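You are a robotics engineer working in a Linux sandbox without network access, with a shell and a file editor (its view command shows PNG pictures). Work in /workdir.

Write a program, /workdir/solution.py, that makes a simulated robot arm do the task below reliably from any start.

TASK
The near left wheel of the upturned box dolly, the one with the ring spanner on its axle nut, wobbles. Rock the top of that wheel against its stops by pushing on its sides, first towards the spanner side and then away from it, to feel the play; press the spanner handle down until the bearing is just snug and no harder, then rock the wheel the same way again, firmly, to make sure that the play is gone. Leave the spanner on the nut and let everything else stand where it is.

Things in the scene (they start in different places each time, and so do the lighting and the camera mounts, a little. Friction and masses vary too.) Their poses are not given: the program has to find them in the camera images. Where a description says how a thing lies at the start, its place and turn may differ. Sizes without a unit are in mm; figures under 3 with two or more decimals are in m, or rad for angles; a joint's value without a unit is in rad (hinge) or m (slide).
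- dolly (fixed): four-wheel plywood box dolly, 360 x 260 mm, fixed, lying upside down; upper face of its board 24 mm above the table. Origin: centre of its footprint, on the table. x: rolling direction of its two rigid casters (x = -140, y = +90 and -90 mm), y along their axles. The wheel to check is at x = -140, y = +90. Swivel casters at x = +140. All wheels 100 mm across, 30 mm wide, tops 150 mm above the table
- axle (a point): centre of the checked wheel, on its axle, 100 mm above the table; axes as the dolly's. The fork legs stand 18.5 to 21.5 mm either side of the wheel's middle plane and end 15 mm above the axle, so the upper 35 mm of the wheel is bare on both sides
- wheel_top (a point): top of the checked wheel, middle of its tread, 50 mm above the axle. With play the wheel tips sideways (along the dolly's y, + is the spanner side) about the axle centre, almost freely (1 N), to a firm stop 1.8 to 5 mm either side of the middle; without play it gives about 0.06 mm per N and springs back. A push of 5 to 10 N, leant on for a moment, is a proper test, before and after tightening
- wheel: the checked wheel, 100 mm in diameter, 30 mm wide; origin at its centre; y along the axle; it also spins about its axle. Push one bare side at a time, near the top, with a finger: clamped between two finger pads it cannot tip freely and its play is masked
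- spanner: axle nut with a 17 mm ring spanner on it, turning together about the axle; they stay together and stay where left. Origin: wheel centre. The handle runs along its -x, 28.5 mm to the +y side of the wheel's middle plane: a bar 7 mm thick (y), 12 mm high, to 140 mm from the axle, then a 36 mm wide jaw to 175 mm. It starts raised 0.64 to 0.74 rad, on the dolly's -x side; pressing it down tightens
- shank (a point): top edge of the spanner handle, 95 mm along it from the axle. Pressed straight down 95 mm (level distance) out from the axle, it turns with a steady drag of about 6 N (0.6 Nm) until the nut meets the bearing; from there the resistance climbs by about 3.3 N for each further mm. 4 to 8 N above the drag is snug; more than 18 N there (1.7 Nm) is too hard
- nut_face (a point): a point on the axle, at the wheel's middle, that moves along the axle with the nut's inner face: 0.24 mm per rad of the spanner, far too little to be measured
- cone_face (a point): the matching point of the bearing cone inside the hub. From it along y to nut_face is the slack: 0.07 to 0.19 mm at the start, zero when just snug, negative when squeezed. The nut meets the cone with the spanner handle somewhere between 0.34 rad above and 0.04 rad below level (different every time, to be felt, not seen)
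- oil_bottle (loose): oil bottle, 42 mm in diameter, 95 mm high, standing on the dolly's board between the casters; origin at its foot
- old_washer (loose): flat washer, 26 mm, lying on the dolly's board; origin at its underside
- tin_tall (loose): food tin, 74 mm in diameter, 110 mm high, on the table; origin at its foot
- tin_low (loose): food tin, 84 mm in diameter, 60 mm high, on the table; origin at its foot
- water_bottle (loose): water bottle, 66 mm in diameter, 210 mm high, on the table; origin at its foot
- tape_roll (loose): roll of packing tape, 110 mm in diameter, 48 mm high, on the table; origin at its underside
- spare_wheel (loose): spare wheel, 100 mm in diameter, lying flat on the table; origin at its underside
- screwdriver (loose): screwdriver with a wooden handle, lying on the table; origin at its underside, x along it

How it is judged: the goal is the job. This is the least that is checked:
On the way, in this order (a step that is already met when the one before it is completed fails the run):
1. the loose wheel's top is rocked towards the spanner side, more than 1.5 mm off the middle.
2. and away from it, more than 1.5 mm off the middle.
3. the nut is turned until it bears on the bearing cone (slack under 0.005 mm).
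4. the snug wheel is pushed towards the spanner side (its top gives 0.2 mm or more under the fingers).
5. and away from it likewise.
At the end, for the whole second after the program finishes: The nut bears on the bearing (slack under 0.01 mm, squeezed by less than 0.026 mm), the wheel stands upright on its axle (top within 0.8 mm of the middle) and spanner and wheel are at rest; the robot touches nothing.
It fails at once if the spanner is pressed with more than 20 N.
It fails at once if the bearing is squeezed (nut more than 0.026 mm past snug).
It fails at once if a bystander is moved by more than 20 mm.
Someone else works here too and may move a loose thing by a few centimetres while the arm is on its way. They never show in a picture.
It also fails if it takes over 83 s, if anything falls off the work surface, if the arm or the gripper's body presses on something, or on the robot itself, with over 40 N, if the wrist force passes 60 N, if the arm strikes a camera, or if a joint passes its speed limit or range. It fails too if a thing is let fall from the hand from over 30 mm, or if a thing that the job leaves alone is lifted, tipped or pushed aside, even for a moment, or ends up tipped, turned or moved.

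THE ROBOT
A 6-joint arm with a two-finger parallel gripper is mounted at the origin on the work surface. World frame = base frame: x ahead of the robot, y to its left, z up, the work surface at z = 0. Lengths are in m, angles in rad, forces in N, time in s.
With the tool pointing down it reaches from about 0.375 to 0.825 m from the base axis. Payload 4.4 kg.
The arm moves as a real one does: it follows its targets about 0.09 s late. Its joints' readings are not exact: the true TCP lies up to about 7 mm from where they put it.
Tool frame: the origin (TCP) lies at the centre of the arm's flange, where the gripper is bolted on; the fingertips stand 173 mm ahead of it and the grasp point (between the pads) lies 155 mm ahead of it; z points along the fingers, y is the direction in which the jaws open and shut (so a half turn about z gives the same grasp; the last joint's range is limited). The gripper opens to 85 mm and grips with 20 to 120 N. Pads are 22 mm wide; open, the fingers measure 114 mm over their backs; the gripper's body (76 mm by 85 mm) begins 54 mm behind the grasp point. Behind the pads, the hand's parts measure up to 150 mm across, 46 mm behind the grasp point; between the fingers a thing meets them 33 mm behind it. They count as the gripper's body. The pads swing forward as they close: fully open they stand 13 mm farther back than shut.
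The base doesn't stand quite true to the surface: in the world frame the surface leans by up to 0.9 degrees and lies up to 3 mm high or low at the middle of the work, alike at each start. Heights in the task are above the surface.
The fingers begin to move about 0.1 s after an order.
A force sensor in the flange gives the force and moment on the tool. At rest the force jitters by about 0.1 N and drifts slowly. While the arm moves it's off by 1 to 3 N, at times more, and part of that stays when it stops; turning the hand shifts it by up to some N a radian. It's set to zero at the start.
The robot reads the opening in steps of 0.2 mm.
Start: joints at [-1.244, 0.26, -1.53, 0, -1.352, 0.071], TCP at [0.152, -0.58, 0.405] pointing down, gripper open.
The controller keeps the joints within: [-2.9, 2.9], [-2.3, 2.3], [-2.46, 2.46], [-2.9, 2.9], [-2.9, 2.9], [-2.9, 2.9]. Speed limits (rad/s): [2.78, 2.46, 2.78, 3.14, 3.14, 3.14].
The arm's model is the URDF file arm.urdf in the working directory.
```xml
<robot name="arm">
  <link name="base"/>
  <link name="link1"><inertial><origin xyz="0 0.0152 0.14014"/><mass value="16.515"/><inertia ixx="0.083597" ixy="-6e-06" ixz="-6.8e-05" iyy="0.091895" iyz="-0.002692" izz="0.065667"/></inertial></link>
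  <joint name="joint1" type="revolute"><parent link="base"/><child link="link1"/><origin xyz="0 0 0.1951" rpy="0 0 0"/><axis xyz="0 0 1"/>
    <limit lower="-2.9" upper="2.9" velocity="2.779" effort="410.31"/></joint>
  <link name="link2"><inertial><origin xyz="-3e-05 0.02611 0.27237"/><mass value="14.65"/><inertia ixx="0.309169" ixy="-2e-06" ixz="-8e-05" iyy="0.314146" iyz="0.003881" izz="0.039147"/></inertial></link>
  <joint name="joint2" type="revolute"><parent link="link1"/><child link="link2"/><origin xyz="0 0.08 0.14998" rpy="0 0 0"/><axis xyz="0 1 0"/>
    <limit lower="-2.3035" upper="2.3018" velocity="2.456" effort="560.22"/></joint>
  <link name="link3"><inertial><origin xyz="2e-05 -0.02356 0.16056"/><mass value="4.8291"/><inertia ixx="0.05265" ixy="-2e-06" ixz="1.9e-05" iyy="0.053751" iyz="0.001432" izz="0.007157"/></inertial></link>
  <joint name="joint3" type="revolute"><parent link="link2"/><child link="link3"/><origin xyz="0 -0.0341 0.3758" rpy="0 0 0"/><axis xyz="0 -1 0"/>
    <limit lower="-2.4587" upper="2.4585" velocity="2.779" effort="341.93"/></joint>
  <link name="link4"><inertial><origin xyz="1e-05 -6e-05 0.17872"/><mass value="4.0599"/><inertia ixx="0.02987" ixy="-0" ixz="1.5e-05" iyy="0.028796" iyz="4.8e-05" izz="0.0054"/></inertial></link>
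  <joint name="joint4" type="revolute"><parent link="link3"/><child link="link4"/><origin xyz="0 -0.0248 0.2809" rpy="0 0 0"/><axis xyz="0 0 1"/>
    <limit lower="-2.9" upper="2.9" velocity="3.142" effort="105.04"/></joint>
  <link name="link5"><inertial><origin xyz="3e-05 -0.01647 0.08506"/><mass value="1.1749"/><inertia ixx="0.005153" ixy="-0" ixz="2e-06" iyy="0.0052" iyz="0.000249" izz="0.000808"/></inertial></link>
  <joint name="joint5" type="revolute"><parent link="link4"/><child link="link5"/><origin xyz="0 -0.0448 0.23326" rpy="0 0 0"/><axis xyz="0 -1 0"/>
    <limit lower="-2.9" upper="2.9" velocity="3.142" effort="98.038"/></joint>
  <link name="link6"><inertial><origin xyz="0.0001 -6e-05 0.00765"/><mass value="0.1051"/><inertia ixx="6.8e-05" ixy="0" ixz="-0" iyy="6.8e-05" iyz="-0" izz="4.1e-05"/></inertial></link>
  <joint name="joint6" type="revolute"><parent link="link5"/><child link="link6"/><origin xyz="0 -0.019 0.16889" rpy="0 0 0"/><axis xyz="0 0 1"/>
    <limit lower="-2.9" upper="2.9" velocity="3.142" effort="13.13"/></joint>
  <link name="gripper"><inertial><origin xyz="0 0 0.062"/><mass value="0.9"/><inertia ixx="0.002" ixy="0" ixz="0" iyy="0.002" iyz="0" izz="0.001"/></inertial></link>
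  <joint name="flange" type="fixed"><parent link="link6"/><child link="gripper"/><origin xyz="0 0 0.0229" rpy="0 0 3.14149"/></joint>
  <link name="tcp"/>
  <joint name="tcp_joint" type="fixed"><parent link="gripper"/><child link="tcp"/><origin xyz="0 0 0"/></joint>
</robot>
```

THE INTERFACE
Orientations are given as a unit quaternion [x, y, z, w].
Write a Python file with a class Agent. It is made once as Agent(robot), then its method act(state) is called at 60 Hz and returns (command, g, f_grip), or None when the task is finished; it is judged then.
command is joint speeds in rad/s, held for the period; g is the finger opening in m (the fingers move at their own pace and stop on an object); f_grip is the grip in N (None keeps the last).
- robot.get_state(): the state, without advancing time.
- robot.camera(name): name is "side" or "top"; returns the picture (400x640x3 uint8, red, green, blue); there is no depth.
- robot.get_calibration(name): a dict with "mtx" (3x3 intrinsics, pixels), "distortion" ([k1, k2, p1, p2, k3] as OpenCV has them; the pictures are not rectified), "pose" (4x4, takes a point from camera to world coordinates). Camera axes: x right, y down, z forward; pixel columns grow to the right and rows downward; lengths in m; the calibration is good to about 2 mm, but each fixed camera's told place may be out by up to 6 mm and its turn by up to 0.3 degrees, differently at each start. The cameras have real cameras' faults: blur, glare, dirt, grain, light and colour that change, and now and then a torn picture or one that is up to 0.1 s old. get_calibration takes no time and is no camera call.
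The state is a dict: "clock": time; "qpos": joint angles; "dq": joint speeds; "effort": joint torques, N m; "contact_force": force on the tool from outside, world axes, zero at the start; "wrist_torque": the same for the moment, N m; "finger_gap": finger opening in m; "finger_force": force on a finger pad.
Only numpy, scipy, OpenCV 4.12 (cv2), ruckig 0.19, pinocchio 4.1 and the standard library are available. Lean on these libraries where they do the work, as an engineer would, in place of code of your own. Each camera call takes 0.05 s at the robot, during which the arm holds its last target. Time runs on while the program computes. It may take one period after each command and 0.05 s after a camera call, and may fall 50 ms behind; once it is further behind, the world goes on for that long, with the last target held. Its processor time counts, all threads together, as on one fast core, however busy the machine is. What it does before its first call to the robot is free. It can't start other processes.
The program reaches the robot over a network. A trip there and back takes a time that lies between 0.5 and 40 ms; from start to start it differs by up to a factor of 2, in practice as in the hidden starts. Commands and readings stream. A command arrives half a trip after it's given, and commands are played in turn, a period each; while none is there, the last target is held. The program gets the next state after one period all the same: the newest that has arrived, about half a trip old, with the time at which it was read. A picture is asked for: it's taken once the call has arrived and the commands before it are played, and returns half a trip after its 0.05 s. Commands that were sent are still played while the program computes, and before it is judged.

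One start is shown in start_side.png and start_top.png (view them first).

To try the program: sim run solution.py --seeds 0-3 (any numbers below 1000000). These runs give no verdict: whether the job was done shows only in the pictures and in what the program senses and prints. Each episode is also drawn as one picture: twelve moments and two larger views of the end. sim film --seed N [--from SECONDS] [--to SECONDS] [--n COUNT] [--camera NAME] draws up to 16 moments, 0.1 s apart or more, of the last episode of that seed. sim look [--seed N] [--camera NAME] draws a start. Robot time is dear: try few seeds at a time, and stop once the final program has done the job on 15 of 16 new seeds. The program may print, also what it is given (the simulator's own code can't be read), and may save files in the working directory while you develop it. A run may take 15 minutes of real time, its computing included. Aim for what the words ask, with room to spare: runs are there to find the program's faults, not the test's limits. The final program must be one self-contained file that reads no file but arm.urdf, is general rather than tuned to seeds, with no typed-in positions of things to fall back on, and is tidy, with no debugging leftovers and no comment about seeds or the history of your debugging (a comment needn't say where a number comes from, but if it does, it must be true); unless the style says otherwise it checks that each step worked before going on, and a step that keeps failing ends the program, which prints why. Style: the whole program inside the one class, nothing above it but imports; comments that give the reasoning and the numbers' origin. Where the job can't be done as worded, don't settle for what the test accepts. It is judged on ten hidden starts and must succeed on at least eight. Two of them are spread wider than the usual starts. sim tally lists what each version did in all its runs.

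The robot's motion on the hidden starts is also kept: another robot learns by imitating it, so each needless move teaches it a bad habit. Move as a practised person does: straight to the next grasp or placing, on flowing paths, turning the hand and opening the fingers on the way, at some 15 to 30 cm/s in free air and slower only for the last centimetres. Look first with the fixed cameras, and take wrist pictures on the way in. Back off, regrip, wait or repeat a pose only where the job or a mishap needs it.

View /workdir/start_side.png

View /workdir/start_top.png

```bash
cd /workdir; ls -la; cat arm.urdf | head -50; sim --help; sim run --help; sim look --help; sim film --help; nproc; python3 -V
```

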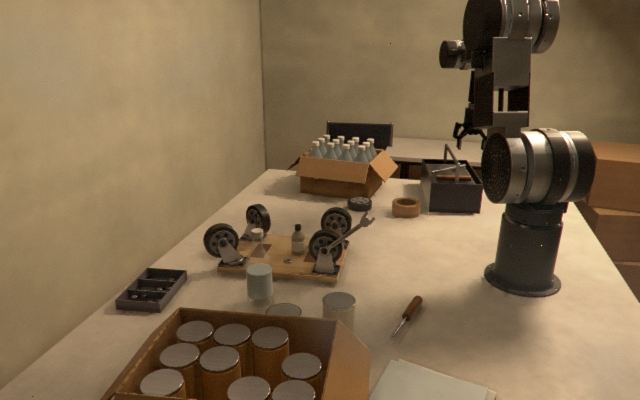

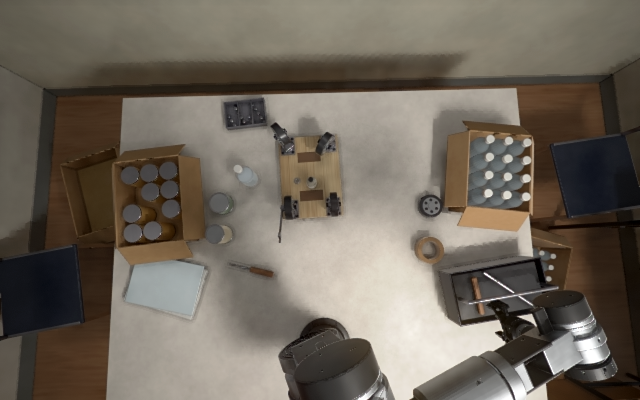

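```text
total 632
drwxr-xr-x  3 agent agent   4096 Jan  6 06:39 .
drwxr-xr-x 23 root  root    4096 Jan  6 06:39 ..
-rw-r--r--  1 agent agent   3034 Jan  1  1970 arm.urdf
drwxr-xr-x  2 agent agent   4096 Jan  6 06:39 pics
-rw-r--r--  1 agent agent 342389 Jan  1  1970 start_side.png
-rw-r--r--  1 agent agent 283685 Jan  1  1970 start_top.png
<robot name="arm">
  <link name="base"/>
  <link name="link1"><inertial><origin xyz="0 0.0152 0.14014"/><mass value="16.515"/><inertia ixx="0.083597" ixy="-6e-06" ixz="-6.8e-05" iyy="0.091895" iyz="-0.002692" izz="0.065667"/></inertial></link>
  <joint name="joint1" type="revolute"><parent link="base"/><child link="link1"/><origin xyz="0 0 0.1951" rpy="0 0 0"/><axis xyz="0 0 1"/>
    <limit lower="-2.9" upper="2.9" velocity="2.779" effort="410.31"/></joint>
  <link name="link2"><inertial><origin xyz="-3e-05 0.02611 0.27237"/><mass value="14.65"/><inertia ixx="0.309169" ixy="-2e-06" ixz="-8e-05" iyy="0.314146" iyz="0.003881" izz="0.039147"/></inertial></link>
  <joint name="joint2" type="revolute"><parent link="link1"/><child link="link2"/><origin xyz="0 0.08 0.14998" rpy="0 0 0"/><axis xyz="0 1 0"/>
    <limit lower="-2.3035" upper="2.3018" velocity="2.456" effort="560.22"/></joint>
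  <link name="link3"><inertial><origin xyz="2e-05 -0.02356 0.16056"/><mass value="4.8291"/><inertia ixx="0.05265" ixy="-2e-06" ixz="1.9e-05" iyy="0.053751" iyz="0.001432" izz="0.007157"/></inertial></link>
  <joint name="joint3" type="revolute"><parent link="link2"/><child link="link3"/><origin xyz="0 -0.0341 0.3758" rpy="0 0 0"/><axis xyz="0 -1 0"/>
    <limit lower="-2.4587" upper="2.4585" velocity="2.779" effort="341.93"/></joint>
  <link name="link4"><inertial><origin xyz="1e-05 -6e-05 0.17872"/><mass value="4.0599"/><inertia ixx="0.02987" ixy="-0" ixz="1.5e-05" iyy="0.028796" iyz="4.8e-05" izz="0.0054"/></inertial></link>
  <joint name="joint4" type="revolute"><parent link="link3"/><child link="link4"/><origin xyz="0 -0.0248 0.2809" rpy="0 0 0"/><axis xyz="0 0 1"/>
    <limit lower="-2.9" upper="2.9" velocity="3.142" effort="105.04"/></joint>
  <link name="link5"><inertial><origin xyz="3e-05 -0.01647 0.08506"/><mass value="1.1749"/><inertia ixx="0.005153" ixy="-0" ixz="2e-06" iyy="0.0052" iyz="0.000249" izz="0.000808"/></inertial></link>
  <joint name="joint5" type="revolute"><parent link="link4"/><child link="link5"/><origin xyz="0 -0.0448 0.23326" rpy="0 0 0"/><axis xyz="0 -1 0"/>
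    <limit lower="-2.9" upper="2.9" velocity="3.142" effort="98.038"/></joint>
  <link name="link6"><inertial><origin xyz="0.0001 -6e-05 0.00765"/><mass value="0.1051"/><inertia ixx="6.8e-05" ixy="0" ixz="-0" iyy="6.8e-05" iyz="-0" izz="4.1e-05"/></inertial></link>
  <joint name="joint6" type="revolute"><parent link="link5"/><child link="link6"/><origin xyz="0 -0.019 0.16889" rpy="0 0 0"/><axis xyz="0 0 1"/>
    <limit lower="-2.9" upper="2.9" velocity="3.142" effort="13.13"/></joint>
  <link name="gripper"><inertial><origin xyz="0 0 0.062"/><mass value="0.9"/><inertia ixx="0.002" ixy="0" ixz="0" iyy="0.002" iyz="0" izz="0.001"/></inertial></link>
  <joint name="flange" type="fixed"><parent link="link6"/><child link="gripper"/><origin xyz="0 0 0.0229" rpy="0 0 3.14149"/></joint>
  <link name="tcp"/>
  <joint name="tcp_joint" type="fixed"><parent link="gripper"/><child link="tcp"/><origin xyz="0 0 0"/></joint>
</robot>usage: sim [-h] {run,look,film,tally} ...

positional arguments:
  {run,look,film,tally}

options:
  -h, --help            show this help message and exit
usage: sim run [-h] [--seeds SEEDS] [--film] program

positional arguments:
  program

options:
  -h, --help     show this help message and exit
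  --seeds SEEDS
  --film
usage: sim look [-h] [--seed SEED] [--camera CAMERA]

options:
  -h, --help       show this help message and exit
  --seed SEED
  --camera CAMERA
usage: sim film [-h] [--seed SEED] [--from START] [--to STOP] [--n N]
                [--camera CAMERA]

options:
  -h, --help       show this help message and exit
  --seed SEED
  --from START
  --to STOP
  --n N
  --camera CAMERA
4
Python 3.13.15
```

```bash
cd /workdir; ls pics; sim look --seed 1; sim look --seed 2 --camera top; sim tally; ls -la pics; python3 -c "
import cv2
a=cv2.imread('start_side.png')[170:320,180:420];b=cv2.imread('start_top.png')[110:260,200:440]
cv2.imwrite('z.png',cv2.resize(cv2.vconcat([a,b]),None,fx=4,fy=4,interpolation=cv2.INTER_CUBIC))"; pip list 2>/dev/null
```

View /workdir/z.png

```text
picture: /workdir/pics/look_1.png
picture: /workdir/pics/look_2.png
no runs yet
total 704
drwxr-xr-x 2 agent agent   4096 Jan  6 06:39 .
drwxr-xr-x 3 agent agent   4096 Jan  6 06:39 ..
-rw-r--r-- 1 agent agent 319915 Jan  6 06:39 look_1.png
-rw-r--r-- 1 agent agent 387527 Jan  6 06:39 look_2.png
```

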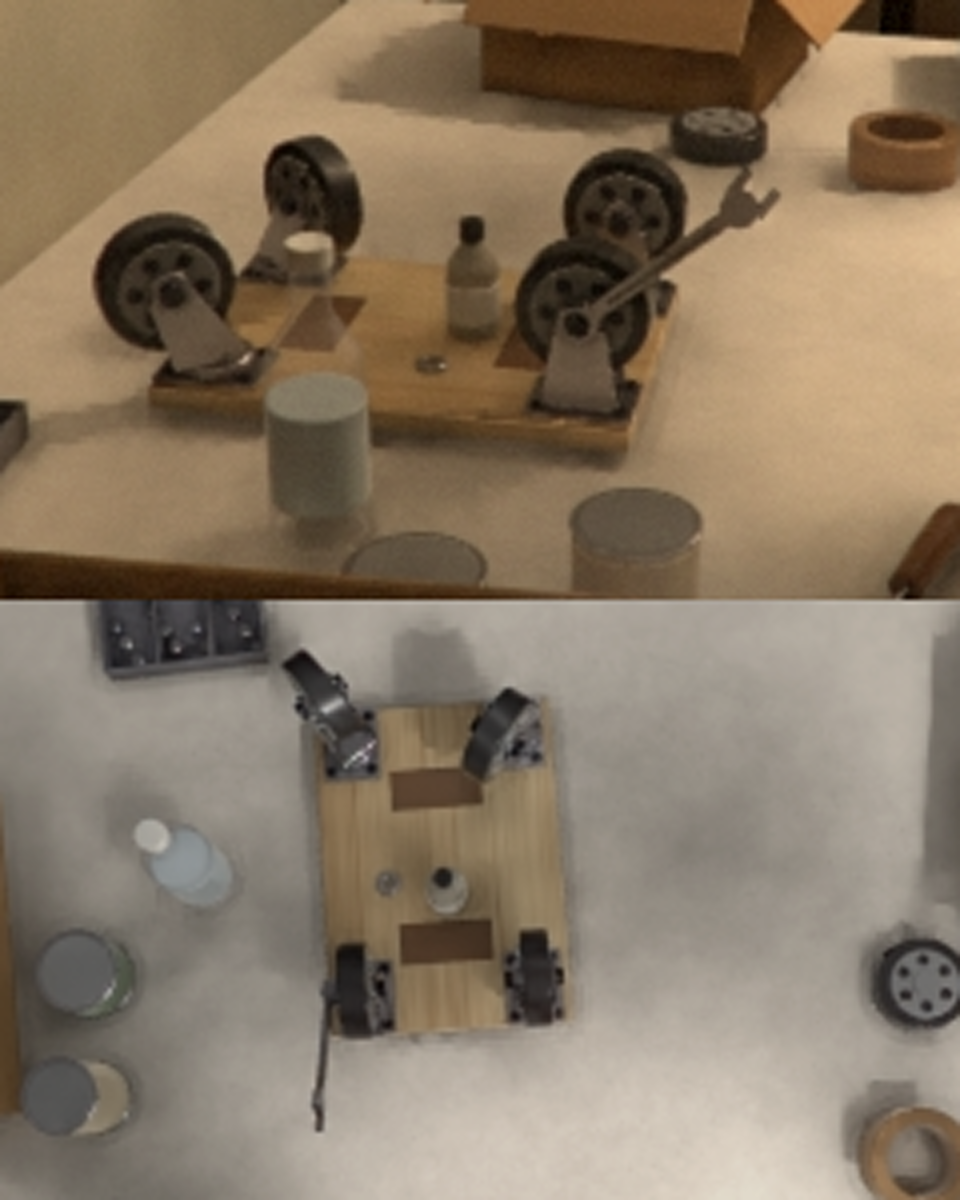

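```bash
cd /workdir; mkdir -p data; cat > cap.py <<'E'
import numpy as np, pickle, os, time
class Agent:
    def __init__(s, robot):
        d={'state':robot.get_state()}
        for c in ('top','side'):
            d[c+'_cal']=robot.get_calibration(c)
            d[c]=[robot.camera(c) for _ in range(3)]
        n=len(os.listdir('data'))
        pickle.dump(d,open('data/c_%d_%d.pkl'%(time.time()*1000,os.getpid()),'wb'))
        print(d['state'],d['top_cal'],d['side_cal'],robot.get_state()['clock'])
    def act(s,state): return None
E
time sim run cap.py --seeds 0-1; ls data pics; sim tally
```

View /workdir/pics/look_1.png

View /workdir/pics/look_2.png

```text
seed 0: ran (1.62 s)
  peaks (forces smoothed over 0.04 s; joint_speed as a share of its limit): {'wrist_N': 0.03, 'joint_speed': 0.0}
  printed:
    {'clock': 0.0, 'qpos': array([-1.24380542e+00,  2.60508886e-01, -1.53044177e+00,  7.64636985e-05,
           -1.35169750e+00,  7.12948306e-02]), 'dq': array([ 3.69756503e-04, -3.27034529e-04, -7.76924473e-04, -6.92169122e-04,
           -7.30024759e-04, -3.66714033e-05]), 'effort': array([ 3.06570711e-01, -5.67955932e+01,  4.64721277e+01, -1.30286529e+00,
           -4.75295007e-02,  6.52772965e-03]), 'contact_force': array([0., 0., 0.]), 'wrist_torque': array([-4.02279082e-05, -5.66019520e-04,  3.42391094e-04]), 'finger_force': 0.0, 'finger_gap': 0.085412} {'mtx': array([[291.92777778,   0.        , 324.28888889],
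           [  0.        , 291.92777778, 207.89444444],
           [  0.        ,   0.        ,   1.        ]]), 'distortion': array([0., 0., 0., 0., 0.]), 'pose': array([[-0.00732902, -0.99348885,  0.11369337,  0.44626537],
           [-0.99994179,  0.00638091, -0.00870084, -0.02538222],
           [ 0.00791872, -0.11375052, -0.99347779,  1.25286971],
           [ 0.        ,  0.        ,  0.        ,  1.        ]])} {'mtx': array([[502.88888889,   0.        , 334.5       ],
           [  0.        , 502.88888889, 212.05555556],
           [  0.        ,   0.        ,   1.        ]]), 'distortion': array([-0.0103,  0.    ,  0.    ,  0.    ,  0.    ]), 'pose': array([[-0.97723235, -0.09744174,  0.18847293,  0.28141259],
           [-0.21114744,  0.35944497, -0.90896429,  1.39354942],
           [ 0.02082541, -0.92806488, -0.37183582,  0.69764542],
           [ 0.        ,  0.        ,  0.        ,  1.        ]])} 0.3167
seed 1: ran (1.62 s)
  peaks (forces smoothed over 0.04 s; joint_speed as a share of its limit): {'wrist_N': 0.03, 'joint_speed': 0.0}
  printed:
    {'clock': 0.0, 'qpos': array([-1.24380292e+00,  2.60511182e-01, -1.53044526e+00,  7.39697082e-05,
           -1.35169679e+00,  7.13014578e-02]), 'dq': array([-0.00031915,  0.0001586 , -0.00062999, -0.00031901,  0.00118699,
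            0.00083257]), 'effort': array([ 3.10107224e-01, -5.68169785e+01,  4.64801992e+01, -1.30044338e+00,
           -2.95082165e-02,  1.51912197e-02]), 'contact_force': array([0., 0., 0.]), 'wrist_torque': array([0.00656049, 0.00437341, 0.00247206]), 'finger_force': 0.0, 'finger_gap': 0.085412} {'mtx': array([[291.92777778,   0.        , 324.28888889],
           [  0.        , 291.92777778, 207.89444444],
           [  0.        ,   0.        ,   1.        ]]), 'distortion': array([0., 0., 0., 0., 0.]), 'pose': array([[-0.02004511, -0.99221384,  0.12292226,  0.42879313],
           [-0.99979537,  0.01955817, -0.00516684, -0.01468449],
           [ 0.00272248, -0.12300068, -0.99240285,  1.27389392],
           [ 0.        ,  0.        ,  0.        ,  1.        ]])} {'mtx': array([[502.88888889,   0.        , 334.5       ],
           [  0.        , 502.88888889, 212.05555556],
           [  0.        ,   0.        ,   1.        ]]), 'distortion': array([-0.0103,  0.    ,  0.    ,  0.    ,  0.    ]), 'pose': array([[-0.98110875, -0.05626287,  0.18509487,  0.28100238],
           [-0.19261529,  0.37324828, -0.90751588,  1.40796385],
           [-0.0180269 , -0.92602387, -0.37703424,  0.71197895],
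           [ 0.        ,  0.        ,  0.        ,  1.        ]])} 0.3167
2 run
data:
c_1799217609924_1045.pkl
c_1799217611297_1046.pkl

pics:
look_1.png
look_2.png
version 1, cap.py: 2 runs, on seeds 0-1; peak wrist force 0 N, highest fall 0 mm, largest shift of a thing to be left alone 0 mm
The program as it stands hasn't run.

real	0m8.709s
user	0m0.034s
sys	0m0.022s
```

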